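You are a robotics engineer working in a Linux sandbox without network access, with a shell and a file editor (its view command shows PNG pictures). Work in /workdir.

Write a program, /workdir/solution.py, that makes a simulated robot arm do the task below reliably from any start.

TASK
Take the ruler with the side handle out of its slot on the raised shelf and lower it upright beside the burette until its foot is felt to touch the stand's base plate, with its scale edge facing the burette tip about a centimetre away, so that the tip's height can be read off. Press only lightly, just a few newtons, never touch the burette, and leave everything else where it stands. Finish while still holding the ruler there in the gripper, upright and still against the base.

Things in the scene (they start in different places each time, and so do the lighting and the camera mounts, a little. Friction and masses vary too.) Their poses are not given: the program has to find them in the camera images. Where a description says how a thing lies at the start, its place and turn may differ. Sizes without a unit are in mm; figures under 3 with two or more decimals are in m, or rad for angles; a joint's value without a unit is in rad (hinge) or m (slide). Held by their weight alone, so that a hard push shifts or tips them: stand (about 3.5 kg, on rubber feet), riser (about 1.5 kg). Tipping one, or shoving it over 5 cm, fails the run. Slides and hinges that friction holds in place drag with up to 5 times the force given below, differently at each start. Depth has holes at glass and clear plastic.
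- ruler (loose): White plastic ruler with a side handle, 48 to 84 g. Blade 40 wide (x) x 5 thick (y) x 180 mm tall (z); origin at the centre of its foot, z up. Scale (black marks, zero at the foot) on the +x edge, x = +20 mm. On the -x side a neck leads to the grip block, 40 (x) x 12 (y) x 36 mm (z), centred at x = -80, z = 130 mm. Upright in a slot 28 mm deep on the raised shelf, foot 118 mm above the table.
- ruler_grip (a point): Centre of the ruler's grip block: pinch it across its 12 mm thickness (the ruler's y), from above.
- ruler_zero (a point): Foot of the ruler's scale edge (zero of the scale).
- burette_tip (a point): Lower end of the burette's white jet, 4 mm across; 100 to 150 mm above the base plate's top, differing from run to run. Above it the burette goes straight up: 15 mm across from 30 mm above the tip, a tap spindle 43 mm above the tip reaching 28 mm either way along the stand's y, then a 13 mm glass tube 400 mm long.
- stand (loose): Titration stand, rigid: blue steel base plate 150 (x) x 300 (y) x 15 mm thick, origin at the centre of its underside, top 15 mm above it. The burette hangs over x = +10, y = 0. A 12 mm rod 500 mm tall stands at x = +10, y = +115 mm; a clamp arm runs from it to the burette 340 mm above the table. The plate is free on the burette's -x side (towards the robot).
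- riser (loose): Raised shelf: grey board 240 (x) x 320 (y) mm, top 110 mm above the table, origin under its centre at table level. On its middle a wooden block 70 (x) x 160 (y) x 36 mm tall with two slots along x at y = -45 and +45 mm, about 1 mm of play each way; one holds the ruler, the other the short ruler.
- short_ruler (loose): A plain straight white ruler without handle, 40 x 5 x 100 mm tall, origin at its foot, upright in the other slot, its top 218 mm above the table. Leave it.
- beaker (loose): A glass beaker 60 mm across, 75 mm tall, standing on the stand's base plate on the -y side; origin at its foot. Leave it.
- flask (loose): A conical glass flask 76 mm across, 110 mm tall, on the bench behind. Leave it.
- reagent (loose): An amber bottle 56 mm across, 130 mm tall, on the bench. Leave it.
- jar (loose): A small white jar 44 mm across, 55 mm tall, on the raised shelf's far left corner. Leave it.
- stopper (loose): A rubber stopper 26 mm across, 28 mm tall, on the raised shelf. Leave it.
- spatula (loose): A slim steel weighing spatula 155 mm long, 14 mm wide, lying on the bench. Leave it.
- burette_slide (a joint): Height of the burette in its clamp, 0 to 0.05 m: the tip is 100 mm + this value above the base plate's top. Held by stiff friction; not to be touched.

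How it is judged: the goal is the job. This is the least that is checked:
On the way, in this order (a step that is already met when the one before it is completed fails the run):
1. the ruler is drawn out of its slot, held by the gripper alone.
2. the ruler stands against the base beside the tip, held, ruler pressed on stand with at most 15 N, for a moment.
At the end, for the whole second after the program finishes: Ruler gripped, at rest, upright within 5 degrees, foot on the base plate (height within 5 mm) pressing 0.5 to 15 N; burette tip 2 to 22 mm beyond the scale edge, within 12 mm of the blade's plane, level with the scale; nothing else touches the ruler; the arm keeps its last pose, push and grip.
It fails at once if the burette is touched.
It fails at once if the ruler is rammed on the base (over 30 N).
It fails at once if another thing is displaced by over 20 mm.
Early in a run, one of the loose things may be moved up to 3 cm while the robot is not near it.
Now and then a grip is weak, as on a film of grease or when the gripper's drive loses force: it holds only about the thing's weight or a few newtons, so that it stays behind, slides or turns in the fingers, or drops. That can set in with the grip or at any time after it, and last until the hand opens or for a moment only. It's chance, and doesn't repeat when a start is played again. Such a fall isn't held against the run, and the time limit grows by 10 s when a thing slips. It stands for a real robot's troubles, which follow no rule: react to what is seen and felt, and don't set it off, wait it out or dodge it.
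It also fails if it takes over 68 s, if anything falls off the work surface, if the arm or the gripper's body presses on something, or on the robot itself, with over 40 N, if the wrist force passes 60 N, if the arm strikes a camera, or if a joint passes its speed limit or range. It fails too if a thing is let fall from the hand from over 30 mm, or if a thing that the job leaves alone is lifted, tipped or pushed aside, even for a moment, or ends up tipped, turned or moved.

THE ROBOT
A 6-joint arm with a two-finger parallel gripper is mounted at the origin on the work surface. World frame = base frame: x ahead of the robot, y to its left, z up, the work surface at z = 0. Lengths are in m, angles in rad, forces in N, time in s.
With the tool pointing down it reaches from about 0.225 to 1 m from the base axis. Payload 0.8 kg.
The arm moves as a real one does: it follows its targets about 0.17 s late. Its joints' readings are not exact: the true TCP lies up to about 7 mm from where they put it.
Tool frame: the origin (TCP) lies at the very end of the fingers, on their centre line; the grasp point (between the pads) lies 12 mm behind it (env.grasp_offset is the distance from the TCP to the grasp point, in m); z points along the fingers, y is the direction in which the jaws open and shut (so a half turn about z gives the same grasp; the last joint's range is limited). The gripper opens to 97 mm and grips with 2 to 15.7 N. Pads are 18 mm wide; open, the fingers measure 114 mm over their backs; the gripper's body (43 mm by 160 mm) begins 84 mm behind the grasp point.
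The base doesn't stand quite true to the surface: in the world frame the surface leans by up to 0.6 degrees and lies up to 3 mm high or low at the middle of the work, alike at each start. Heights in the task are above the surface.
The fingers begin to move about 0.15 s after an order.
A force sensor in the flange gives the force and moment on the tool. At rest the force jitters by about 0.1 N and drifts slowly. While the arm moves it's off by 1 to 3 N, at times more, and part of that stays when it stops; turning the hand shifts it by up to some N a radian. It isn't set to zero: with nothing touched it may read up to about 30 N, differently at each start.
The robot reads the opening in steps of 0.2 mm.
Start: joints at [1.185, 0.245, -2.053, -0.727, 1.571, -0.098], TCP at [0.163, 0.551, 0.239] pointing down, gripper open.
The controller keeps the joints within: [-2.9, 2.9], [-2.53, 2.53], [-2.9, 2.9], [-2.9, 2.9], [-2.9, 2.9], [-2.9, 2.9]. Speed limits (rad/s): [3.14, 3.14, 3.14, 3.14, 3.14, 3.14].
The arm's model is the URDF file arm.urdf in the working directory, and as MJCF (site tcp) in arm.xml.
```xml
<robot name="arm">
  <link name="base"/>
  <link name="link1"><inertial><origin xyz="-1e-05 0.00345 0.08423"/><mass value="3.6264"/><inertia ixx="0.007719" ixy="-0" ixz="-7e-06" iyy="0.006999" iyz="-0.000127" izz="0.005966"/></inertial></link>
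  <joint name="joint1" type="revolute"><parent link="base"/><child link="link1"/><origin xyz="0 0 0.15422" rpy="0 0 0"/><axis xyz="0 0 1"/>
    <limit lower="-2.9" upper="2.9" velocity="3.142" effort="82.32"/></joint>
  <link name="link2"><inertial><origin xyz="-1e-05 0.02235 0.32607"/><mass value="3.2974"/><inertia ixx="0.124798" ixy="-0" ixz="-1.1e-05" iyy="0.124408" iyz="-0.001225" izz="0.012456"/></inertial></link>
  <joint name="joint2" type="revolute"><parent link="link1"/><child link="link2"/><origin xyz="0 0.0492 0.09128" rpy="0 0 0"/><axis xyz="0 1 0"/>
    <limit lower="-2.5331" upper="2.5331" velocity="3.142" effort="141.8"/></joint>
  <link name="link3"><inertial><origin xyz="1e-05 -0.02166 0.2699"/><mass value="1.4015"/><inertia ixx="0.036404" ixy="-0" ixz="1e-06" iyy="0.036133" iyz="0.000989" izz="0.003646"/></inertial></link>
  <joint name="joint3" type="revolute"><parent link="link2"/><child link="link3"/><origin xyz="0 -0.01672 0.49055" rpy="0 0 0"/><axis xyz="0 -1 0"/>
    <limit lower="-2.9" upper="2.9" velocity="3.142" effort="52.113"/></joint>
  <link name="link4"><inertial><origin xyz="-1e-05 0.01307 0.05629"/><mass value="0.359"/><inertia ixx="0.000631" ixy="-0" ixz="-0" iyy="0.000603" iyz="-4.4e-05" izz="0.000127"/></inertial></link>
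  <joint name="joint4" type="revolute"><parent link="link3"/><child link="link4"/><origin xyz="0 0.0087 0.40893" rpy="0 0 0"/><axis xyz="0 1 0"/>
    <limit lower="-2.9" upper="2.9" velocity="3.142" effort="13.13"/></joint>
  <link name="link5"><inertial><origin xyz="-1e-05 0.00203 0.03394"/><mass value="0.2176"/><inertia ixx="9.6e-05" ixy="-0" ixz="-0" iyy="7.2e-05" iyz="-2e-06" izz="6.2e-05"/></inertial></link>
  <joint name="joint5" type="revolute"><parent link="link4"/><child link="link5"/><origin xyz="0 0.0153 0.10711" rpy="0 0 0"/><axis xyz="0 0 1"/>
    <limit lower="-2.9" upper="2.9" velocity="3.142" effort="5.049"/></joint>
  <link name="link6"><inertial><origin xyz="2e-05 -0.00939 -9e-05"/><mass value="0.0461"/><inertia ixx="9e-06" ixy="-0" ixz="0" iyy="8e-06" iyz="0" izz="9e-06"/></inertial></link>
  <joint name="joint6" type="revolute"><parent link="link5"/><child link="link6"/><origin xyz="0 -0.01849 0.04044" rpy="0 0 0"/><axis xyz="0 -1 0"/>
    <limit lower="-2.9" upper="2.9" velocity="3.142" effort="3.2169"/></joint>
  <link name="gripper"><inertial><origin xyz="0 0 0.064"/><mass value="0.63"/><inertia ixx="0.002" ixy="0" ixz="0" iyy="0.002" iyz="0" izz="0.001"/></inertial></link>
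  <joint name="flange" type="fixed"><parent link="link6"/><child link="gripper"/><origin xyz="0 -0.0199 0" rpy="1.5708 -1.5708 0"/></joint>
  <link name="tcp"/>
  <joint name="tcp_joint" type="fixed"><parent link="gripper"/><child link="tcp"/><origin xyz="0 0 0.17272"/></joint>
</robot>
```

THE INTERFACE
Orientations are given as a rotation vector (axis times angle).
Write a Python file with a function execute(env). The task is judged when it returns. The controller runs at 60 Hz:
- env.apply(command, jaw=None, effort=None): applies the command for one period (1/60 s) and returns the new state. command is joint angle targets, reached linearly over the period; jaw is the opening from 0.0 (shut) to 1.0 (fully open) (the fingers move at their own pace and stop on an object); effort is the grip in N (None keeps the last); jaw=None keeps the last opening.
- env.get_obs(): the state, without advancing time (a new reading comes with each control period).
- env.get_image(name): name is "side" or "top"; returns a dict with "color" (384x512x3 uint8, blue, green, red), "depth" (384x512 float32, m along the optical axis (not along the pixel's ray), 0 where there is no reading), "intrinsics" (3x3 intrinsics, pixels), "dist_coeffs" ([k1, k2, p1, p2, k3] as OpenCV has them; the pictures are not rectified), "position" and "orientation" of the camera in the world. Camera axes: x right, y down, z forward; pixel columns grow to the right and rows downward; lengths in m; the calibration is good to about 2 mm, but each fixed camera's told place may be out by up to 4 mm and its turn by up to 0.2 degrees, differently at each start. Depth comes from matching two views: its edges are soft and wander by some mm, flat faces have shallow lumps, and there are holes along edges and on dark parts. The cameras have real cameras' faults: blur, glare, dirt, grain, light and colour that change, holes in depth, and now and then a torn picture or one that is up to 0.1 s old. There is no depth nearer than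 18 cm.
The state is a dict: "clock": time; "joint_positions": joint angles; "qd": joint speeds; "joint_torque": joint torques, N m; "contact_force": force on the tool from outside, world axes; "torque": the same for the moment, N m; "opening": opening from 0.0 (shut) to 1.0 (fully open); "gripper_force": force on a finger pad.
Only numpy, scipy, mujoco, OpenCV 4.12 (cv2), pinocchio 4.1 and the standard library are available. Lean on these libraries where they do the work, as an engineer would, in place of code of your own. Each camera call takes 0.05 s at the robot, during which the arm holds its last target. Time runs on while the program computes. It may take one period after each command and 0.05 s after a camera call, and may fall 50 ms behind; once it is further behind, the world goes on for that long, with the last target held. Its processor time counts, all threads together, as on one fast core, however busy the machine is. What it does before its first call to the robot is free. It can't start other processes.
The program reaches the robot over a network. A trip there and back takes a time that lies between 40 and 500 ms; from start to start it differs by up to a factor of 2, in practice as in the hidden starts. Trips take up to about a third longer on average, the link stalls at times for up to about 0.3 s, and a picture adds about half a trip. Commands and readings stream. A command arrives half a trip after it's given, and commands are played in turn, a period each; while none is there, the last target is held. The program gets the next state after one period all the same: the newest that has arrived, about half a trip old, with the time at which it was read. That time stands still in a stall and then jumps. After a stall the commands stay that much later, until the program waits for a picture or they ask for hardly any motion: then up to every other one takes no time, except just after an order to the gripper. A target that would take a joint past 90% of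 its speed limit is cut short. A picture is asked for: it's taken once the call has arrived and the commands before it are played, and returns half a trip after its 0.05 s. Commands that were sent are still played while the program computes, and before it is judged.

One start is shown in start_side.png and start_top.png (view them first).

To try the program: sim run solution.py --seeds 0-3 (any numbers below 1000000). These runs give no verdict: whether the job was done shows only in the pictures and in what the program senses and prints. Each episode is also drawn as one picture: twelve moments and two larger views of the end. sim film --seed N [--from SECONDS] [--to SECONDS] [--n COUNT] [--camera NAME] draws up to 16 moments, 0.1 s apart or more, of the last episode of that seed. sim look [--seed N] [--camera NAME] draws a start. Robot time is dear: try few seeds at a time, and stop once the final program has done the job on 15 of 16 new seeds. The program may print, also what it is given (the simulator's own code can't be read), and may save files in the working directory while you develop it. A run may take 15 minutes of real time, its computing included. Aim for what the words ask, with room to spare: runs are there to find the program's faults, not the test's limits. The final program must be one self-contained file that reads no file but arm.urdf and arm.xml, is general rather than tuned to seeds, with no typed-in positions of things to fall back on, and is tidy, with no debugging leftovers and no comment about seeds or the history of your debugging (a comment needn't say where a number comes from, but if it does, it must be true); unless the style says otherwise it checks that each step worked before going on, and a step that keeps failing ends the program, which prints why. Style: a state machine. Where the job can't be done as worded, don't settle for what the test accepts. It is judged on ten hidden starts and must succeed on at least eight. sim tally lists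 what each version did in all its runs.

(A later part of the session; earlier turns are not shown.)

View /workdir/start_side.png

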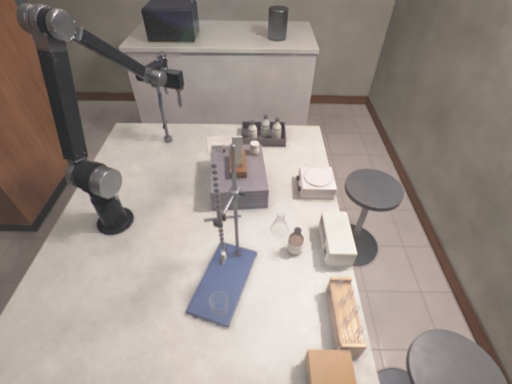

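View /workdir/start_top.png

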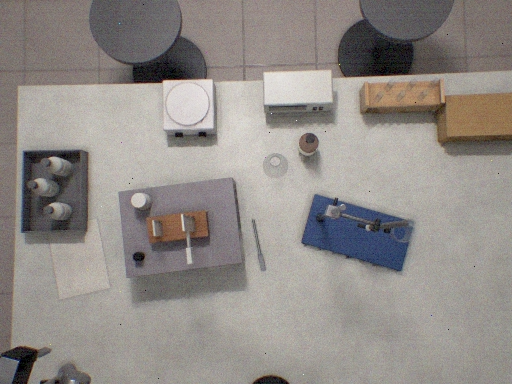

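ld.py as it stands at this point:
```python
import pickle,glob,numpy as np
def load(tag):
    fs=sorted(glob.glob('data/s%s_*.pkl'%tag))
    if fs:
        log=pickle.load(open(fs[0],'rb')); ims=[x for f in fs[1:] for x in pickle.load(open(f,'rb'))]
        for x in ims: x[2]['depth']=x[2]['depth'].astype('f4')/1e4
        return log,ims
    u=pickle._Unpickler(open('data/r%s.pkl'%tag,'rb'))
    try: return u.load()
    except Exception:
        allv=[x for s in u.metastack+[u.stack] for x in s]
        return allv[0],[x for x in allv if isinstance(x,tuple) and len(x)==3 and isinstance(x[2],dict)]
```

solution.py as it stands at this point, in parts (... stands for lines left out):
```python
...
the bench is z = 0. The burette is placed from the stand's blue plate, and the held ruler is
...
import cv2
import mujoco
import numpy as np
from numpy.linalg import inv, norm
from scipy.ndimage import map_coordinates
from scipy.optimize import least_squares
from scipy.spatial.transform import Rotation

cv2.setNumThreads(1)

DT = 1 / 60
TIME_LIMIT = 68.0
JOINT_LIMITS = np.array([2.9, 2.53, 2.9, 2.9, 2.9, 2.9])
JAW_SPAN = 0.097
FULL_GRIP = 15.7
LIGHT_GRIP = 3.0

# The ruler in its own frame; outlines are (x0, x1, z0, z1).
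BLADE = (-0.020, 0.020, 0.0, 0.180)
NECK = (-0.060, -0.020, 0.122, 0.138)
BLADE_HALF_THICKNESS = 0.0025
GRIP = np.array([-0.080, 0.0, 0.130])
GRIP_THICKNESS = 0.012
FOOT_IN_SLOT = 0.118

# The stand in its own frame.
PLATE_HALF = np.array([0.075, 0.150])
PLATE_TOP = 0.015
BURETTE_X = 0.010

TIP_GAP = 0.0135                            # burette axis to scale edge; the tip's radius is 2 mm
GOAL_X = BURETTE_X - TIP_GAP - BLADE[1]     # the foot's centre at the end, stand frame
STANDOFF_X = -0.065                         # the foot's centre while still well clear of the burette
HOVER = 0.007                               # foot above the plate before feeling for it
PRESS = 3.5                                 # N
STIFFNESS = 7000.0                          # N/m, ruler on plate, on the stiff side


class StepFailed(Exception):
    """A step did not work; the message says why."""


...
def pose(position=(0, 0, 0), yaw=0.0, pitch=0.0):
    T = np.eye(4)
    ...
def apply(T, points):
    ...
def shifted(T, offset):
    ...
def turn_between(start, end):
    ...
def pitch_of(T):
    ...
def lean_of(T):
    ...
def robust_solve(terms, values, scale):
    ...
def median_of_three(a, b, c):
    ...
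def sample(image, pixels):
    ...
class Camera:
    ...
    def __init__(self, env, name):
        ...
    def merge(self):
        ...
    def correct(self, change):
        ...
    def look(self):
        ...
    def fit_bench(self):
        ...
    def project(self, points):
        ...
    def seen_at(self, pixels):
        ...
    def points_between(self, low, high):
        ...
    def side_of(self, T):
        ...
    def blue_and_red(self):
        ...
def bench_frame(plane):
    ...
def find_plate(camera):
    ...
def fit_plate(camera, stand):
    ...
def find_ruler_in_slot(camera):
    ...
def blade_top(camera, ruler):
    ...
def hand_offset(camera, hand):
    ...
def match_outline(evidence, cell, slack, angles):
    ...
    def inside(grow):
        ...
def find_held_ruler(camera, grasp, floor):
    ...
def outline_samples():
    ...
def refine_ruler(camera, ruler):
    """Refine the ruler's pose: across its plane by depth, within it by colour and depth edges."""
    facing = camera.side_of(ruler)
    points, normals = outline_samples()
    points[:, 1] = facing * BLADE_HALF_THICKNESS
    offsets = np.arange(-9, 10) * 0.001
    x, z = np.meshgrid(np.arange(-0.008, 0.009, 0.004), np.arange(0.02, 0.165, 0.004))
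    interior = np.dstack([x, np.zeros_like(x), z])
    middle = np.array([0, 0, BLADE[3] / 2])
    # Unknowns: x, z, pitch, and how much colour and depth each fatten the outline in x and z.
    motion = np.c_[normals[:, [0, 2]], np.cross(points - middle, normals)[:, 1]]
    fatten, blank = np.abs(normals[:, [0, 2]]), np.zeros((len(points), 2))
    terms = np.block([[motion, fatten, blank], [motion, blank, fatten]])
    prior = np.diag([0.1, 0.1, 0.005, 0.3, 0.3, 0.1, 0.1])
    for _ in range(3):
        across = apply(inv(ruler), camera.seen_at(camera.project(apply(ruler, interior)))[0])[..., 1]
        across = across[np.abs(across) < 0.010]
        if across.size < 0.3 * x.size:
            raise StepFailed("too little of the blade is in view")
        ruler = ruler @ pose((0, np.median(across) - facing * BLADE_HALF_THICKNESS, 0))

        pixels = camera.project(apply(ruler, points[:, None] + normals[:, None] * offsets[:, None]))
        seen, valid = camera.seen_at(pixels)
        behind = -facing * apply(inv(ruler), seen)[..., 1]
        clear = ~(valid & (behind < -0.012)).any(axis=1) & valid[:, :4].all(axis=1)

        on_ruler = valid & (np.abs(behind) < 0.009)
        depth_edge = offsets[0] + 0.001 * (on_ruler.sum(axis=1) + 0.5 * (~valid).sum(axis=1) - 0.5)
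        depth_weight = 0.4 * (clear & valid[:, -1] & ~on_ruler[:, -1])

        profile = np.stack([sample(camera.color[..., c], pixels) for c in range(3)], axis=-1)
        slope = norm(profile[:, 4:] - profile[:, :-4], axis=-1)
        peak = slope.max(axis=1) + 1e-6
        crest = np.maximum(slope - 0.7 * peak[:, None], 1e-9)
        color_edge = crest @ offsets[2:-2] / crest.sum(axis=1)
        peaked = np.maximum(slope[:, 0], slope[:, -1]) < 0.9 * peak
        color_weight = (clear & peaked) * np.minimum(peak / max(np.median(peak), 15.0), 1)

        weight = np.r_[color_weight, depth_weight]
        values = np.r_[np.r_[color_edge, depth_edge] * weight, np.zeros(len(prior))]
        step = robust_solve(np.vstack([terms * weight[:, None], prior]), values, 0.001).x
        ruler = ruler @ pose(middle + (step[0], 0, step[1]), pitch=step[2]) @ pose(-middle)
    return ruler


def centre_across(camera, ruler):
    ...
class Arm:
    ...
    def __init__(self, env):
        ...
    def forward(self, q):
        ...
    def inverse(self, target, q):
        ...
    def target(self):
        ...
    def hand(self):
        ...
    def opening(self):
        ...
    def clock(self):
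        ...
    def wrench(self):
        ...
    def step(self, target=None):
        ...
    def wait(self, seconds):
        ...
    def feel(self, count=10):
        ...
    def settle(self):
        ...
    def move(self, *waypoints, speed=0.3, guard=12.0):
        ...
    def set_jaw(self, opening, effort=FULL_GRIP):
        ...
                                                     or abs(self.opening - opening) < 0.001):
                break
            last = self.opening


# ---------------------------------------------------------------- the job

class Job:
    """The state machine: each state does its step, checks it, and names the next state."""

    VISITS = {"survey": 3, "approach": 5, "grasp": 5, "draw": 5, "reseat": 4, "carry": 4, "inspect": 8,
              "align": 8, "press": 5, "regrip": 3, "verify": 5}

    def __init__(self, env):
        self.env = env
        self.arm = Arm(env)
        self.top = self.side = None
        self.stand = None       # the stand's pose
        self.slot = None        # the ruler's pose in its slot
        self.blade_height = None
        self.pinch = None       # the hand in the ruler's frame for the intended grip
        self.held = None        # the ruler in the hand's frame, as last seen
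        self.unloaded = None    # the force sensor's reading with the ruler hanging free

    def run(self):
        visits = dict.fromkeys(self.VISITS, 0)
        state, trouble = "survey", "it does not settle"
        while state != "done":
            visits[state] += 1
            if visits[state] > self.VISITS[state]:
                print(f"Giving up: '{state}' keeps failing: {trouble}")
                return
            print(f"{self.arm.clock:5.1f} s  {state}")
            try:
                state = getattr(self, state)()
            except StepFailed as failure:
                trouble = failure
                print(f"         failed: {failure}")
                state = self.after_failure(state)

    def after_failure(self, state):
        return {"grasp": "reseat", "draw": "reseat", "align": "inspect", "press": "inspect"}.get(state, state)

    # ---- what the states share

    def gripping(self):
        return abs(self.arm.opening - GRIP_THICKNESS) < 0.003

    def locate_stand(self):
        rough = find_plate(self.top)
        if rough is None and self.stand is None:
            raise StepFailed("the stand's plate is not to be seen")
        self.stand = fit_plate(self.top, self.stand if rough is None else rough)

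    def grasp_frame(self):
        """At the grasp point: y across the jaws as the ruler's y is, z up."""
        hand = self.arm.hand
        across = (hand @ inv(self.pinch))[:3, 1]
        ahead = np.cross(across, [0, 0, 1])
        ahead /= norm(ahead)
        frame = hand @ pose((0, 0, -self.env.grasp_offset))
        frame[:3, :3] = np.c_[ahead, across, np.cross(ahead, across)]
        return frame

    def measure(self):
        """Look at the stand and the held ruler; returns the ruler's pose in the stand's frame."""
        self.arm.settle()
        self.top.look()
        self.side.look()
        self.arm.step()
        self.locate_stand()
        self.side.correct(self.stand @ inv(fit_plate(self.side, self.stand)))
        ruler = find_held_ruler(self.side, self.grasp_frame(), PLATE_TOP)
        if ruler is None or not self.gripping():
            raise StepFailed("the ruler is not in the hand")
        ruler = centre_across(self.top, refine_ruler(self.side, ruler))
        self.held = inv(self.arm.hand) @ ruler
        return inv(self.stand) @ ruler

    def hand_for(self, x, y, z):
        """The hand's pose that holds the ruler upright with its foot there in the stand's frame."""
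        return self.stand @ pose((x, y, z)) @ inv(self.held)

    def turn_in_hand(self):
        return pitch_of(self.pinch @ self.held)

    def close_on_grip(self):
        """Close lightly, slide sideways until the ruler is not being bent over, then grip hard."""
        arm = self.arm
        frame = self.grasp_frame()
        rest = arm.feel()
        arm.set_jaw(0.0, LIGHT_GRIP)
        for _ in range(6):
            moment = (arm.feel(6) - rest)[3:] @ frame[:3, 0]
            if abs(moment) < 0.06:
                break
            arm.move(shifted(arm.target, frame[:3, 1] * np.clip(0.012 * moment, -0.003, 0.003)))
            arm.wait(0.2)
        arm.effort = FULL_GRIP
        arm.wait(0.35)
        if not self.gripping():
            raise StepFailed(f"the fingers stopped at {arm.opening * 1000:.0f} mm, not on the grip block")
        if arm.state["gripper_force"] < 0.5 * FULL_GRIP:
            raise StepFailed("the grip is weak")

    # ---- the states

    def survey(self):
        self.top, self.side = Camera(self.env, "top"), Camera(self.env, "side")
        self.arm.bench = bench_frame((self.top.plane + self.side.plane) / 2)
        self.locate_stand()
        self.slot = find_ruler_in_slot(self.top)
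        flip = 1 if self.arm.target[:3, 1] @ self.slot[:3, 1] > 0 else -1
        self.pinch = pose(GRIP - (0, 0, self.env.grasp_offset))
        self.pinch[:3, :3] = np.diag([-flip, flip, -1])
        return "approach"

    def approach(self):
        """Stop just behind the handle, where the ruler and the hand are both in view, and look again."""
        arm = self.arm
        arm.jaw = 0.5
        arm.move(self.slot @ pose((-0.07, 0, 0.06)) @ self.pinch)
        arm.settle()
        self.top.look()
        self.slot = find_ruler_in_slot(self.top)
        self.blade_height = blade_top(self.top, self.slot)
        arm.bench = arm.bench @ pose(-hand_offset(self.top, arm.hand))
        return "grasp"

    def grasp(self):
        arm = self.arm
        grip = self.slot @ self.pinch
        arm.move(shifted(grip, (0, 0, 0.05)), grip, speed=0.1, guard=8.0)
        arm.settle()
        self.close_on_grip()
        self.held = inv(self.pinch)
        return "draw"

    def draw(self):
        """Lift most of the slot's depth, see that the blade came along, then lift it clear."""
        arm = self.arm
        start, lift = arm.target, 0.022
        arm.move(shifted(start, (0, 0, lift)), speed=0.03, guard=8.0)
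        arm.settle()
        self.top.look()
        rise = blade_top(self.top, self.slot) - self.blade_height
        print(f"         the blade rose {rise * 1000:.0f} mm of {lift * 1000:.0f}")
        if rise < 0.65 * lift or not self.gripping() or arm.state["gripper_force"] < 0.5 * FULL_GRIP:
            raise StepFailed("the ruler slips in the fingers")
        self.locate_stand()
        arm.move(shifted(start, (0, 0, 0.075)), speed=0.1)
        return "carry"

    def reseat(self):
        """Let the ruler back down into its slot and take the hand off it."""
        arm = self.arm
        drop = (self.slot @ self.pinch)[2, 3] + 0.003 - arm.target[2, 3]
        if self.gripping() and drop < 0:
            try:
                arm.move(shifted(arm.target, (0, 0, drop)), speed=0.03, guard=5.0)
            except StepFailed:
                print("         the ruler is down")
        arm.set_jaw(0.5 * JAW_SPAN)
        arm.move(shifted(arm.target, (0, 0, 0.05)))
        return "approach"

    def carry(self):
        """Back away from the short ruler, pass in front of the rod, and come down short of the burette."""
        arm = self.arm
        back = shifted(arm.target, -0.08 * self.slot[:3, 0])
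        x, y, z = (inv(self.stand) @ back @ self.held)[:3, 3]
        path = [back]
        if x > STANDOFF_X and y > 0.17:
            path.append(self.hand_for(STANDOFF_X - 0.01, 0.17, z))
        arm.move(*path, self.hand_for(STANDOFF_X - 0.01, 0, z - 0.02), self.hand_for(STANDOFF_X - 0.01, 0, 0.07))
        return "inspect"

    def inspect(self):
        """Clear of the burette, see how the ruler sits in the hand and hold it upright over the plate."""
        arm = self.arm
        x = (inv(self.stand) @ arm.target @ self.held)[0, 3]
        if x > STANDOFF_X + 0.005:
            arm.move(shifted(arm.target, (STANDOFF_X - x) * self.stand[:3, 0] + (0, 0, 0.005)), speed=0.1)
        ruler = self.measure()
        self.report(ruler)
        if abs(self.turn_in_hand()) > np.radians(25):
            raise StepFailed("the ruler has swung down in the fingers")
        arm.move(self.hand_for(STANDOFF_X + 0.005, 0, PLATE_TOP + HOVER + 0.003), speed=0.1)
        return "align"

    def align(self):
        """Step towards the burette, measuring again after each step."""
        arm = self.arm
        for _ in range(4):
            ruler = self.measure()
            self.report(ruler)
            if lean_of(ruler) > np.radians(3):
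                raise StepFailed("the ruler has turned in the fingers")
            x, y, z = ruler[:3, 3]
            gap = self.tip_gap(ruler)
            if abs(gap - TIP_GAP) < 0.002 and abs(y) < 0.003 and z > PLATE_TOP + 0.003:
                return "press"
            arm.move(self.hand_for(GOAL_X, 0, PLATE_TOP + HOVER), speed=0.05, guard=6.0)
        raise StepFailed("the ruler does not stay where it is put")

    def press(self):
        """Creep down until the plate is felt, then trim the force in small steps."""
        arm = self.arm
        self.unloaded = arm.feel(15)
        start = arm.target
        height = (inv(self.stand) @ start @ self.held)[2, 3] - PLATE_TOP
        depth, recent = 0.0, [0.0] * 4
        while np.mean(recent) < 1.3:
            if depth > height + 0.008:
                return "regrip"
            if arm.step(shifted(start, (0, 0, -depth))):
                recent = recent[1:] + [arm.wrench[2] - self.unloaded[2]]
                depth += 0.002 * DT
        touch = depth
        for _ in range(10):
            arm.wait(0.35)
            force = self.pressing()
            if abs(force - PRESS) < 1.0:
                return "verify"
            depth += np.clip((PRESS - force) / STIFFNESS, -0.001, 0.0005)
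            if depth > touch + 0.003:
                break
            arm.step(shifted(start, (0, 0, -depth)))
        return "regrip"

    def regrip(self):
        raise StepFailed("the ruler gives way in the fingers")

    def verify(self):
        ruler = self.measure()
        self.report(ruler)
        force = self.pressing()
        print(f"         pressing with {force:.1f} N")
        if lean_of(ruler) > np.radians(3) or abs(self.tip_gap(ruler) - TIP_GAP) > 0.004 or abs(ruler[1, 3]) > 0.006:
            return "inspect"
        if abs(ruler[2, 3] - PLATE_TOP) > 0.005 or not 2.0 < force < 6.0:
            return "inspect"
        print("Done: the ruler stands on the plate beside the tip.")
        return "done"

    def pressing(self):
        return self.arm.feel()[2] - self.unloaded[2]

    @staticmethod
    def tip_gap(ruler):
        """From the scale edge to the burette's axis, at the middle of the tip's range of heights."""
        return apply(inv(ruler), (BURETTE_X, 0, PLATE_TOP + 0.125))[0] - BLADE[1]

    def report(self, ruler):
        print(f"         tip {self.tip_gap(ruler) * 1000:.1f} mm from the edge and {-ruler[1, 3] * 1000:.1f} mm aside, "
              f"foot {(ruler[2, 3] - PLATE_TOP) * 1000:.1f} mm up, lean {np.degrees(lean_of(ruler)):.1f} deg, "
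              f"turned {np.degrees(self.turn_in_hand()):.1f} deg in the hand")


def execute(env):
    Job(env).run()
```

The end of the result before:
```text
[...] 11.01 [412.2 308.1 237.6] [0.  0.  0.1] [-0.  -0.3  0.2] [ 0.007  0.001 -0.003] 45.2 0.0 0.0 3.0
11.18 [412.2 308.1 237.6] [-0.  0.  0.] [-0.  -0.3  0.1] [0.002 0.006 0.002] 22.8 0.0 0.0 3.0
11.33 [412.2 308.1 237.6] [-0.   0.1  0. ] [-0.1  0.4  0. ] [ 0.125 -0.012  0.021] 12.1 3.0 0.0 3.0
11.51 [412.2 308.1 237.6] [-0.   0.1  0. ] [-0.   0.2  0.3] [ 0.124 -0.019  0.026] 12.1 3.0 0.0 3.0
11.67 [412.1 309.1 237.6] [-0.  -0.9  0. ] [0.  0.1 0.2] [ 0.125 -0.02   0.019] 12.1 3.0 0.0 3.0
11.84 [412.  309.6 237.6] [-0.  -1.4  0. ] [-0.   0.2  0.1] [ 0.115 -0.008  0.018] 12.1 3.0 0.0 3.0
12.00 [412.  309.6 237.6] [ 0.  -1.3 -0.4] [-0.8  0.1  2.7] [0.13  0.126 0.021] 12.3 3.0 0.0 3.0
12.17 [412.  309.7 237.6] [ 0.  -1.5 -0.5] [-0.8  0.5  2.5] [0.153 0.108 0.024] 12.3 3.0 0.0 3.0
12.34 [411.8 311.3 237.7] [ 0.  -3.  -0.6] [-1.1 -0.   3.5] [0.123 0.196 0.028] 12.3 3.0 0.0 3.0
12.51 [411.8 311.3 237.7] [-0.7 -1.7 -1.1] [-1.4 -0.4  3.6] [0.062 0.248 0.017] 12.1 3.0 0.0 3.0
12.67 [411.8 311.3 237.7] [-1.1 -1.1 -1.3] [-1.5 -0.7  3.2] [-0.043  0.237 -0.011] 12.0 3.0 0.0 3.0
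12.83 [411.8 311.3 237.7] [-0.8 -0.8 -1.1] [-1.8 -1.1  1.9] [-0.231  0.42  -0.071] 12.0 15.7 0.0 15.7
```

```bash
cd /workdir; cat > a8.py <<'E'
from solution import *
import solution
from ld import load
np.set_printoptions(precision=1,suppress=True,linewidth=170)
class E:
    grasp_offset=.0115
    def __init__(s,ims): s.ims=ims; s.k=0
    def get_image(s,n):
        while s.ims[s.k][0]!=n: s.k+=1
        s.k+=1; return s.ims[s.k-1][2]
    def get_obs(s): return {'joint_positions':np.array([1.185, 0.245, -2.053, -0.727, 1.571, -0.098])}
P,N=outline_samples(); res=[]
for tag in '454600 439658 449346 462613'.split():
    log,ims=load(tag); e=E(ims); j=Job(e); j.survey()
    for k in range(6,len(ims)-3):
        if ims[k][0]=='side' and ims[k-1][0]=='top':
            e.k=k-3; j.top.look(); j.side.look(); j.arm.state=log[ims[k][1]][3]
            j.side.correct(j.stand@inv(fit_plate(j.side,j.stand)))
            r=refine_ruler(j.side,find_held_ruler(j.side,j.grasp_frame(),.015)); r2=centre_across(j.top,r)
            h=inv(j.grasp_frame())@r
            print(tag,k,apply(h,GRIP)*1e3,np.degrees([pitch_of(h)]),'top-side y',(inv(r)@r2)[1,3:]*2e3,'foot',r[2,3:]*1e3-15)
            x,z=np.meshgrid(np.arange(-.11,.04,.001),np.arange(.2,-.02,-.001))
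            px=j.side.project(apply(r,np.dstack([x,x*0-.0025,z])))
            im=np.dstack([sample(j.side.color[...,c],px) for c in range(3)]).astype('u1'); im=cv2.resize(im,None,fx=2,fy=2)
            for x0,x1,z0,z1 in(BLADE,NECK): cv2.rectangle(im,(int((x0+.11)*2e3),int((.2-z0)*2e3)),(int((x1+.11)*2e3),int((.2-z1)*2e3)),(0,0,255),1)
            res.append(im)
res=res[:21]; res+=[res[0]*0]*(-len(res)%7)
cv2.imwrite('pics/r1.png',np.vstack([np.hstack(res[i:i+7]) for i in range(0,len(res),7)]))
E
python3 a8.py
```

View /workdir/pics/r1.png

```text
454600 15 [2.6 4.2 3.5] [-0.4] top-side y [-0.1] foot [59.1]
454600 21 [1.9 4.5 0.2] [-0.1] top-side y [1.2] foot [7.]
454600 27 [1.8 4.2 0.2] [0.3] top-side y [-0.1] foot [6.7]
454600 33 [ 2.1  4.4 -0.5] [0.1] top-side y [0.7] foot [11.3]
454600 39 [2.1 4.3 0.7] [-0.2] top-side y [0.2] foot [11.4]
439658 15 [-2.5 11.3  2. ] [-0.5] top-side y [-2.9] foot [57.8]
439658 21 [-2.5 12.4 -0.8] [-0.] top-side y [-2.6] foot [7.1]
439658 27 [-2.6 11.4  4.6] [0.4] top-side y [0.] foot [12.]
439658 33 [-2.8 11.7  4.9] [0.] top-side y [0.] foot [4.6]
439658 39 [-2.7 12.   1. ] [-2.6] top-side y [-2.1] foot [9.3]
449346 18 [ 4.1  3.3 -0.7] [-0.5] top-side y [1.1] foot [55.1]
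449346 24 [3.9 2.6 0.9] [0.1] top-side y [2.6] foot [11.5]
449346 30 [4.  2.7 1.7] [0.4] top-side y [2.9] foot [7.6]
449346 36 [3.2 2.8 3. ] [-0.3] top-side y [3.1] foot [3.2]
449346 42 [ 3.9  3.2 -0.4] [-3.8] top-side y [2.1] foot [9.6]
462613 15 [0.4 0.3 0.8] [-0.8] top-side y [0.7] foot [56.9]
462613 21 [ 0.  -0.1  2.2] [0.2] top-side y [0.4] foot [10.7]
462613 27 [-0.9  0.1 -0.4] [-0.9] top-side y [-1.2] foot [5.6]
462613 33 [-0.2 -0.   7.7] [-0.4] top-side y [0.] foot [5.8]
462613 39 [ 0.2 -0.   2.9] [-3.] top-side y [1.1] foot [9.7]
```

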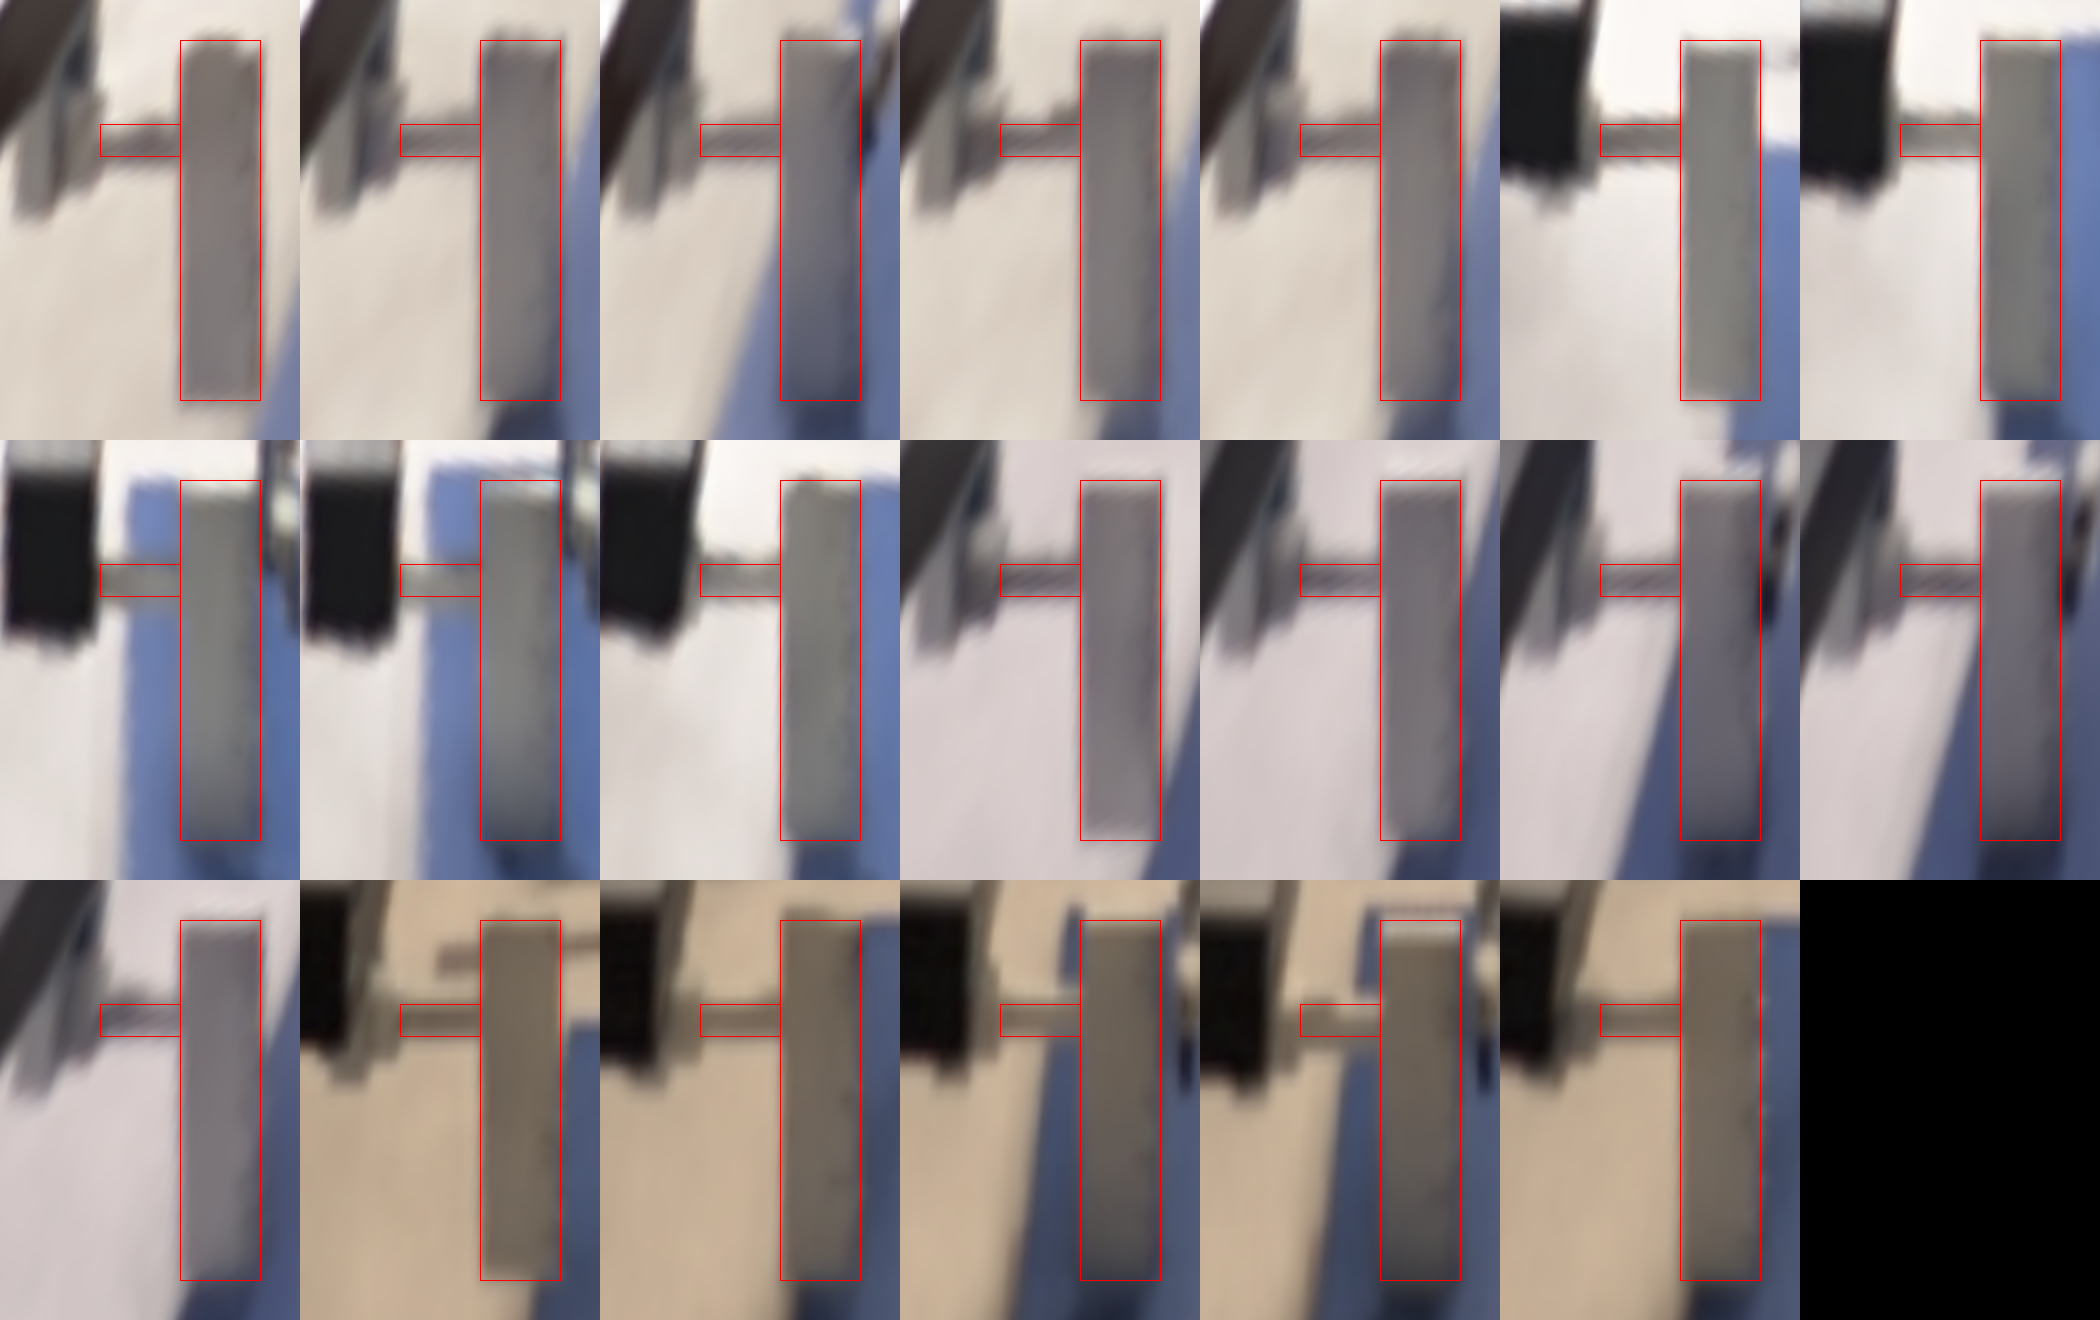

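```bash
cd /workdir; cat > ed.py <<'E'
s=open('solution.py').read()
s=s.replace("NECK = (-0.060, -0.020, 0.122, 0.138)","NECK = (-0.060, -0.020, 0.120, 0.140)")
s=s.replace("""        weight = np.r_[color_weight, depth_weight]
""","""        color_weight[normals @ ruler[2, :3] > 0.7] *= 0.15      # a lit top face shows two edges

        weight = np.r_[color_weight, depth_weight]
""")
s=s.replace("""/ max(np.median(peak), 15.0), 1)

""","""/ max(np.median(peak), 15.0), 1)
""")
s=s.replace("""HOVER = 0.007                               # foot above the plate before feeling for it
PRESS = 3.5                                 # N
STIFFNESS = 7000.0                          # N/m, ruler on plate, on the stiff side
""","""HOVER = 0.007                               # foot above the plate before feeling for it
PRESS_RANGE = (2.5, 7.0)                    # N
""")
s=s.replace("TIME_LIMIT = 68.0\n","")
s=s[:s.index("class Job:")]+'''class Job:
    """The state machine: each state does its step, checks it, and names the next state."""

    VISITS = {"survey": 3, "approach": 5, "grasp": 5, "draw": 5, "reseat": 4, "carry": 4, "inspect": 6,
              "align": 6, "press": 5, "verify": 5, "to_bench": 3, "stand_up": 5, "regrip": 5}
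    AFTER_FAILURE = {"grasp": "reseat", "draw": "reseat", "align": "inspect", "press": "inspect",
                     "verify": "inspect"}

    def __init__(self, env):
        self.env = env
        self.arm = Arm(env)
        self.top = self.side = None
        self.side_registered = False
        self.stand = None           # the stand's pose
        self.slot = None            # the ruler's pose in its slot
        self.blade_height = None    # the blade's top as seen there
        self.pinch = None           # the hand in the ruler's frame for the intended grip
        self.held = None            # the ruler in the hand's frame, as last seen
        self.floor = PLATE_TOP      # height of the surface under the ruler
        self.unloaded = None        # the force sensor's reading with the ruler hanging free
        self.first_draw = True

    def run(self):
        visits = dict.fromkeys(self.VISITS, 0)
        state, trouble = "survey", "it does not settle"
        while state != "done":
            visits[state] += 1
            if visits[state] > self.VISITS[state]:
                print(f"Giving up at '{state}': {trouble}")
                return
            print(f"{self.arm.clock:5.1f} s  {state}")
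            try:
                state = getattr(self, state)()
            except StepFailed as failure:
                trouble = failure
                print(f"         failed: {failure}")
                state = self.AFTER_FAILURE.get(state, state)

    # ---- what the states share

    def gripping(self):
        return abs(self.arm.opening - GRIP_THICKNESS) < 0.003

    def firm(self):
        return self.gripping() and self.arm.state["gripper_force"] > 0.7 * FULL_GRIP

    def locate_stand(self):
        """Update the stand's pose from above, unless the arm hides a stand that is already known."""
        try:
            rough = find_plate(self.top)
            if rough is None:
                raise StepFailed("the stand's plate is not to be seen")
            self.stand = fit_plate(self.top, rough)
        except StepFailed:
            if self.stand is None:
                raise

    def register_side_camera(self):
        """Shift the side camera so that it sees the plate where the top camera does."""
        try:
            self.side.correct(self.stand @ inv(fit_plate(self.side, self.stand)))
            self.side_registered = True
        except StepFailed:
            if not self.side_registered:
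                raise

    def grasp_frame(self):
        """At the grasp point: y across the jaws as the ruler's y is, z up."""
        hand = self.arm.hand
        across = (hand @ inv(self.pinch))[:3, 1]
        ahead = np.cross(across, [0, 0, 1])
        ahead /= norm(ahead)
        frame = hand @ pose((0, 0, -self.env.grasp_offset))
        frame[:3, :3] = np.c_[ahead, across, np.cross(ahead, across)]
        return frame

    def measure(self, find_stand=False):
        """Look at the ruler between the fingers; returns its pose in the stand's frame."""
        self.arm.settle()
        self.top.look()
        self.side.look()
        self.arm.step()
        if find_stand:
            self.locate_stand()
        self.register_side_camera()
        ruler = find_held_ruler(self.side, self.grasp_frame(), self.floor)
        if ruler is None or self.arm.opening < 0.003:
            raise StepFailed("the ruler is not in the hand")
        ruler = centre_across(self.top, refine_ruler(self.side, ruler))
        self.held = inv(self.arm.hand) @ ruler
        ruler = inv(self.stand) @ ruler
        print(f"         tip {self.tip_gap(ruler) * 1000:.1f} mm from the edge, {-ruler[1, 3] * 1000:.1f} mm aside; "
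              f"foot {(ruler[2, 3] - self.floor) * 1000:.1f} mm up; lean {np.degrees(lean_of(ruler)):.1f} deg; "
              f"turned {np.degrees(pitch_of(self.pinch @ inv(self.pinch) @ self.pinch @ self.held)):.1f} deg in the hand")
        return ruler

    @staticmethod
    def tip_gap(ruler):
        """From the scale edge to the burette's axis, at the middle of the tip's range of heights."""
        return apply(inv(ruler), (BURETTE_X, 0, PLATE_TOP + 0.125))[0] - BLADE[1]

    def hand_for(self, x, y, z):
        """The hand's pose that holds the ruler upright with its foot there in the stand's frame."""
        return self.stand @ pose((x, y, z)) @ inv(self.held)

    def sits_well(self):
        """Whether the pads are still on the grip block and tilting the hand can make up for any turn."""
        slip = self.pinch @ self.held
        return abs(pitch_of(slip)) < np.radians(15) and norm((apply(slip, GRIP) - GRIP)[[0, 2]]) < 0.018

    def pressing(self):
        return self.arm.feel()[2] - self.unloaded[2]

    def close_on_grip(self):
        """Close lightly, then hard, each time sliding sideways if the ruler is being bent over."""
        arm = self.arm
        ahead, across = self.grasp_frame()[:3, :2].T
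        rest = arm.feel()
        arm.set_jaw(0.0, LIGHT_GRIP)
        for effort, allowed in ((LIGHT_GRIP, 0.16), (FULL_GRIP, 0.30)):
            if effort != arm.effort:
                arm.effort = effort
                arm.wait(0.3)
            for _ in range(3):
                moment = (arm.feel(6) - rest)[3:] @ ahead
                if abs(moment) < allowed:
                    break
                off_centre = np.clip((arm.opening - GRIP_THICKNESS) / 2, 0, 0.004) + 0.002
                arm.move(shifted(arm.target, across * np.sign(moment) * off_centre))
                arm.wait(0.7)
        if not self.gripping():
            raise StepFailed(f"the fingers stopped at {arm.opening * 1000:.0f} mm, not on the grip block")
        if not self.firm():
            raise StepFailed("the grip is weak")

    # ---- taking the ruler

    def survey(self):
        self.top, self.side = Camera(self.env, "top"), Camera(self.env, "side")
        self.arm.bench = bench_frame((self.top.plane + self.side.plane) / 2)
        self.locate_stand()
        self.slot = find_ruler_in_slot(self.top)
        flip = 1 if self.arm.target[:3, 1] @ self.slot[:3, 1] > 0 else -1
        self.pinch = pose(GRIP - (0, 0, self.env.grasp_offset))
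        self.pinch[:3, :3] = np.diag([-flip, flip, -1])
        return "approach"

    def approach(self):
        """Stop just behind the handle, where the ruler and the hand are both in view, and look again."""
        arm = self.arm
        arm.jaw = 0.5
        arm.move(self.slot @ pose((-0.07, 0, 0.06)) @ self.pinch)
        arm.settle()
        self.top.look()
        self.slot = find_ruler_in_slot(self.top)
        self.blade_height = blade_top(self.top, self.slot)
        arm.bench = arm.bench @ pose(-hand_offset(self.top, arm.hand))
        return "grasp"

    def grasp(self):
        arm = self.arm
        grip = self.slot @ self.pinch
        arm.move(shifted(grip, (0, 0, 0.05)), grip, speed=0.1, guard=8.0)
        arm.settle()
        self.close_on_grip()
        self.held = inv(self.pinch)
        return "draw"

    def draw(self):
        """Lift most of the slot's depth, see that the blade came along, then lift it clear."""
        arm = self.arm
        start, lift = arm.target, 0.020
        arm.move(shifted(start, (0, 0, lift)), speed=0.03, guard=8.0)
        arm.settle()
        self.top.look()
        arm.step()
        rise = blade_top(self.top, self.slot) - self.blade_height
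        print(f"         the blade rose {rise * 1000:.0f} mm of {lift * 1000:.0f}")
        needed = (0.7 if self.first_draw else 0.5) * lift
        self.first_draw = False
        if rise < needed or not self.firm():
            raise StepFailed("the ruler slips in the fingers")
        self.locate_stand()
        return "carry"

    def reseat(self):
        """Let the ruler back down into its slot and take the hand off it."""
        arm = self.arm
        drop = (self.slot @ self.pinch)[2, 3] + 0.003 - arm.target[2, 3]
        if self.gripping() and drop < 0:
            try:
                arm.move(shifted(arm.target, (0, 0, drop)), speed=0.03, guard=5.0)
            except StepFailed:
                print("         the ruler is down")
        arm.set_jaw(0.5 * JAW_SPAN)
        arm.move(shifted(arm.target, (0, 0, 0.05)))
        return "approach"

    def carry(self):
        """Rise clear of the block, back away from the short ruler, and pass in front of the rod."""
        arm = self.arm
        height = FOOT_IN_SLOT + 0.080
        up = shifted(arm.target, (0, 0, height - (arm.target @ self.held)[2, 3]))
        arm.move(up, speed=0.12)
        path = [shifted(up, -0.08 * self.slot[:3, 0])]
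        x, y = (inv(self.stand) @ path[0] @ self.held)[:2, 3]
        lane = STANDOFF_X - 0.01
        if x > lane and y > 0.17:
            path.append(self.hand_for(lane, 0.17, height))
        arm.move(*path, self.hand_for(lane, 0, height - 0.02), self.hand_for(lane, 0, 0.07))
        return "inspect"

    # ---- setting it beside the burette

    def inspect(self):
        """Clear of the burette, see how the ruler sits in the hand and hold it upright over the plate."""
        arm = self.arm
        x, _, z = (inv(self.stand) @ arm.target @ self.held)[:3, 3]
        if x > STANDOFF_X + 0.010:
            up = shifted(arm.target, (0, 0, max(PLATE_TOP + 0.012 - z, 0)))
            arm.move(up, speed=0.05)
            arm.settle()
            arm.move(shifted(up, (STANDOFF_X - x) * self.stand[:3, 0]), speed=0.1)
        self.floor = PLATE_TOP
        self.measure(find_stand=True)
        if not self.sits_well():
            return "to_bench"
        arm.move(self.hand_for(STANDOFF_X + 0.005, 0, PLATE_TOP + HOVER + 0.002), speed=0.07, guard=8.0)
        return "align"

    def align(self):
        """Step towards the burette, measuring again after each step."""
        for _ in range(4):
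            ruler = self.measure()
            if lean_of(ruler) > np.radians(2.5) or not self.firm():
                return self.after_slip(ruler)
            _, y, z = ruler[:3, 3]
            if abs(self.tip_gap(ruler) - TIP_GAP) < 0.002 and abs(y) < 0.004 and z > PLATE_TOP + 0.002:
                return "press"
            self.arm.move(self.hand_for(GOAL_X, 0, PLATE_TOP + HOVER), speed=0.05, guard=6.0)
        raise StepFailed("the ruler does not stay where it is put")

    def after_slip(self, ruler):
        """Grip afresh where it is if the foot has the plate under it and the burette is out of the way."""
        print("         the ruler slips in the fingers")
        toe = apply(ruler, (BLADE[1], 0, 0))[0]
        over_plate = 0.045 - PLATE_HALF[0] < toe + 0.035 and toe < BURETTE_X - 0.010
        return "stand_up" if over_plate and abs(pitch_of(ruler)) < np.radians(15) else "to_bench"

    def press(self):
        """Creep down until the plate is felt, then add force in small steps.

        The joints stick when they reverse, so the force is only ever approached from below.
        """
        arm = self.arm
        self.unloaded = arm.feel(15)
        start = arm.target
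        reach = (start @ self.held)[2, 3] - PLATE_TOP + 0.007
        depth, recent = 0.0, [0.0] * 4
        while np.mean(recent) < 1.2:
            if depth > reach or not self.firm():
                return self.after_slip(self.measure())
            if arm.step(shifted(start, (0, 0, -depth))):
                recent = recent[1:] + [arm.wrench[2] - self.unloaded[2]]
                depth += 0.002 * DT
        depth -= 0.0003     # about what the arm lags behind at that speed
        for _ in range(12):
            arm.step(shifted(start, (0, 0, -depth)))
            arm.wait(0.4)
            force = self.pressing()
            if force > PRESS_RANGE[0] + 0.5:
                return "verify"
            depth += 0.0001 if force > 1.8 else 0.0003
        return self.after_slip(self.measure())

    def verify(self):
        ruler = self.measure()
        force = self.pressing()
        print(f"         pressing with {force:.1f} N")
        if force < PRESS_RANGE[0] or not self.firm():
            return self.after_slip(ruler)
        if force > PRESS_RANGE[1]:
            raise StepFailed("the ruler presses too hard")
        if lean_of(ruler) > np.radians(3) or abs(ruler[2, 3] - PLATE_TOP) > 0.008:
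            raise StepFailed("the ruler does not stand upright on the plate")
        if abs(self.tip_gap(ruler) - TIP_GAP) > 0.004 or abs(ruler[1, 3]) > 0.006:
            raise StepFailed("the scale is not beside the tip")
        print("Done: the ruler stands on the plate beside the tip.")
        return "done"

    # ---- gripping afresh after a slip

    def to_bench(self):
        """Take the ruler to the open bench in front of the stand, with room for it to swing."""
        arm = self.arm
        height = 0.195 - self.env.grasp_offset
        up = shifted(arm.target, (0, 0, height - arm.target[2, 3]))
        back = shifted(up, -0.04 * self.stand[:3, 0])
        arm.move(back, speed=0.1)
        toe = apply(arm.target @ self.held, (BLADE[1], 0, 0)) - arm.target[:3, 3]
        spot = self.stand[:3, 3] + (-0.25 - toe @ self.stand[:3, 0], -0.06, height)
        arm.move(shifted(self.pinch, spot - self.pinch[:3, 3]))
        self.floor = 0.0
        self.measure()
        return "stand_up"

    def stand_up(self):
        """Put the foot's low corner down and lead the handle round it until the ruler stands upright."""
        arm = self.arm
        ruler, start = arm.hand @ self.held, arm.target
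        angle, axis = pitch_of(ruler), ruler[:3, 1]
        corner = apply(ruler, (np.sign(angle) * BLADE[1], 0, 0))
        down = np.array([0, 0, self.floor - 0.002 - corner[2]])
        spoke = self.grasp_frame()[:3, 3] - corner
        if down[2] < -0.008:
            arm.move(shifted(start, down + (0, 0, 0.008)), speed=0.08)
        arm.settle()
        rest = arm.feel()[2]

        def go(offset):
            arm.step(shifted(start, offset))
            if arm.wrench[2] - rest > 4.0:
                arm.effort = LIGHT_GRIP + 1     # let the pads turn instead of pressing harder

        for offset in np.linspace(arm.target[:3, 3] - start[:3, 3], down, 60):
            go(offset)
        for u in np.linspace(0, 1, int((0.7 + 2.5 * abs(angle)) / DT)):
            turned = Rotation.from_rotvec(-axis * angle * u * u * (3 - 2 * u)).apply(spoke)
            go(down + turned - spoke - (0, 0, 0.003 * u))
        if lean_of(self.measure()) > np.radians(2.5):
            raise StepFailed("the ruler is not upright yet")
        return "regrip"

    def regrip(self):
        """Open a little round the standing ruler, centre on its grip block, and close again."""
        arm = self.arm
        grip = arm.hand @ self.held @ self.pinch
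        arm.set_jaw(GRIP_THICKNESS + 0.010)
        frame = self.grasp_frame()
        grip[:3, :3] = (frame @ self.pinch)[:3, :3]
        grip[:3, 3] -= frame[:3, 1] * (frame[:3, 1] @ (grip - arm.hand)[:3, 3])
        arm.move(grip, speed=0.05)
        arm.settle()
        self.close_on_grip()
        ruler = self.measure()
        if self.floor == 0:
            x, y = ruler[:2, 3]
            arm.move(shifted(arm.target, (0, 0, 0.05)), self.hand_for(STANDOFF_X - 0.04, y, 0.06),
                     self.hand_for(STANDOFF_X - 0.01, 0, 0.06))
            return "inspect"
        arm.move(shifted(arm.target, (0, 0, HOVER + 0.002)), speed=0.03)
        return "align"


def execute(env):
    Job(env).run()
'''
s=s.replace("self.pinch @ inv(self.pinch) @ self.pinch @ self.held","self.pinch @ self.held")
s=s.replace("over_plate = 0.045 - PLATE_HALF[0] < toe + 0.035 and toe < BURETTE_X - 0.010","over_plate = 0.025 - PLATE_HALF[0] < toe < BURETTE_X - 0.010")
s=s.replace("""            x, y = ruler[:2, 3]
            arm.move(shifted(arm.target, (0, 0, 0.05)), self.hand_for(STANDOFF_X - 0.04, y, 0.06),""","""            arm.move(shifted(arm.target, (0, 0, 0.06)), self.hand_for(STANDOFF_X - 0.06, ruler[1, 3], 0.06),""")
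open('solution.py','w').write(s)
E
python3 ed.py; python3 a8.py; cat solution.py rec.py > x.py && sim run x.py --seeds 0-1
```

```text
454600 15 [2.5 4.2 3.7] [-0.4] top-side y [-0.1] foot [59.3]
454600 21 [1.8 4.6 1.4] [-0.1] top-side y [1.1] foot [8.1]
454600 27 [1.8 4.1 0.9] [0.2] top-side y [0.] foot [7.4]
454600 33 [2.1 4.3 0.6] [0.] top-side y [0.8] foot [12.4]
454600 39 [2.1 4.3 1.2] [-0.1] top-side y [0.2] foot [11.9]
439658 15 [-2.6 11.3  2.5] [-0.5] top-side y [-2.9] foot [58.2]
439658 21 [-2.6 12.4  1.9] [-0.] top-side y [-2.4] foot [9.9]
439658 27 [-2.6 11.5  2.2] [0.5] top-side y [0.1] foot [9.5]
439658 33 [-2.8 11.8  4.7] [-0.] top-side y [0.] foot [4.5]
439658 39 [-2.8 12.   1.7] [-2.6] top-side y [-2.1] foot [10.1]
449346 18 [4.1 3.2 0.7] [-0.5] top-side y [1.2] foot [56.5]
449346 24 [3.9 2.6 2.3] [0.1] top-side y [2.7] foot [13.]
449346 30 [4.  2.7 2.7] [0.3] top-side y [3.] foot [8.6]
449346 36 [3.  2.9 3.3] [-0.4] top-side y [3.] foot [3.6]
449346 42 [3.9 3.1 1.1] [-3.7] top-side y [2.3] foot [11.1]
462613 15 [0.3 0.3 1.6] [-0.8] top-side y [0.6] foot [57.8]
462613 21 [-0.  -0.1  4.2] [0.2] top-side y [0.3] foot [12.7]
462613 27 [-1.2  0.1  0.3] [-1.1] top-side y [-1.6] foot [6.6]
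462613 33 [-0.2 -0.   2.3] [-0.5] top-side y [-1.1] foot [0.5]
462613 39 [ 0.2 -0.   3.3] [-3.] top-side y [1.1] foot [10.]
seed 0: ran (24.79 s, 0.49 s of it while the program computed)
  peaks (forces smoothed over 0.04 s; joint_speed as a share of its limit): {'wrist_N': 5.41, 'joint_speed': 0.4}
  printed:
      0.0 s  survey
      0.0 s  approach
      2.7 s  grasp
      6.2 s  draw
             the blade rose 18 mm of 20
      7.8 s  carry
     11.7 s  inspect
             tip 67.6 mm from the edge, -2.3 mm aside; foot 58.2 mm up; lean 0.4 deg; turned -0.4 deg in the hand
     14.1 s  align
             tip 50.8 mm from the edge, -0.9 mm aside; foot 8.0 mm up; lean 0.1 deg; turned -0.5 deg in the hand
             tip 14.1 mm from the edge, 0.8 mm aside; foot 5.2 mm up; lean 0.1 deg; turned -0.4 deg in the hand
     17.4 s  press
     22.1 s  verify
             tip 13.4 mm from the edge, 1.5 mm aside; foot 1.6 mm up; lean 0.1 deg; turned -0.6 deg in the hand
             pressing with 6.4 N
    Done: the ruler stands on the plate beside the tip.
    tag 454600
seed 1: stopped at 68.00 s: out of time (68.0 s, 1.83 s of it while the program computed)
  peaks (forces smoothed over 0.04 s; joint_speed as a share of its limit): {'wrist_N': 6.73, 'joint_speed': 0.46}
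  printed:
      0.0 s  survey
      0.0 s  approach
      3.2 s  grasp
      6.9 s  draw
             the blade rose 23 mm of 20
      8.6 s  carry
     11.9 s  inspect
             tip 67.2 mm from the edge, -4.4 mm aside; foot 57.3 mm up; lean 0.4 deg; turned -0.4 deg in the hand
     14.7 s  align
             tip 50.0 mm from the edge, -1.9 mm aside; foot 8.3 mm up; lean 0.0 deg; turned -0.5 deg in the hand
             tip 13.6 mm from the edge, 0.5 mm aside; foot 8.1 mm up; lean 0.4 deg; turned -0.1 deg in the hand
     18.4 s  press
     23.2 s  verify
             tip 13.6 mm from the edge, 0.6 mm aside; foot 0.8 mm up; lean 0.2 deg; turned -0.6 deg in the hand
             pressing with 7.4 N
             failed: the ruler presses too hard
     24.6 s  inspect
             tip 54.7 mm from the edge, 1.2 mm aside; foot 14.4 mm up; lean 1.2 deg; turned -1.7 deg in the hand
     28.2 s  align
             tip 49.9 mm from the edge, -0.8 mm aside; foot 7.7 mm up; lean 0.1 deg; turned -1.8 deg in the hand
             tip 13.5 mm from the edge, -0.2 mm aside; foot 9.4 mm up; lean 0.6 deg; turned -1.2 deg in the hand
     32.1 s  press
     37.2 s  verify
             tip 13.7 mm from the edge, -0.3 mm aside; foot 2.0 mm up; lean 0.1 deg; turned -1.7 deg in the hand
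             pressing with 7.3 N
             failed: the ruler presses too hard
     38.5 s  inspect
             tip 54.3 mm from the edge, 1.2 mm aside; foot 12.9 mm up; lean 1.1 deg; turned -2.9 deg in the hand
     42.0 s  align
             tip 49.9 mm from the edge, -0.8 mm aside; foot 9.9 mm up; lean 0.1 deg; turned -2.8 deg in the hand
             tip 13.9 mm from the edge, -0.5 mm aside; foot 7.5 mm up; lean 0.3 deg; turned -2.5 deg in the hand
     45.9 s  press
     49.9 s  verify
             tip 13.9 mm from the edge, -0.1 mm aside; foot 2.8 mm up; lean 0.1 deg; turned -2.8 deg in the hand
             pressing with 7.8 N
             failed: the ruler presses too hard
     51.2 s  inspect
             tip 54.5 mm from the edge, 0.3 mm aside; foot 11.7 mm up; lean 1.2 deg; turned -4.0 deg in the hand
     54.7 s  align
             tip 50.0 mm from the edge, -0.2 mm aside; foot 9.2 mm up; lean 0.0 deg; turned -3.9 deg in the hand
             tip 13.6 mm from the edge, -0.6 mm aside; foot 9.5 mm up; lean 0.4 deg; turned -3.5 deg in the hand
     58.6 s  press
     63.4 s  verify
             tip 13.4 mm from the edge, 0.2 mm aside; foot 0.4 mm up; lean 0.1 deg; turned -3.8 deg in the hand
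             pressing with 7.1 N
             failed: the ruler presses too hard
     64.7 s  inspect
             tip 54.1 mm from the edge, -0.0 mm aside; foot 14.6 mm up; lean 1.1 deg; turned -5.0 deg in the hand
    tag 439658
seed 0 drawn, picture: /workdir/pics/film_17_0.png
seed 1 drawn, picture: /workdir/pics/film_17_1.png
2 run
```

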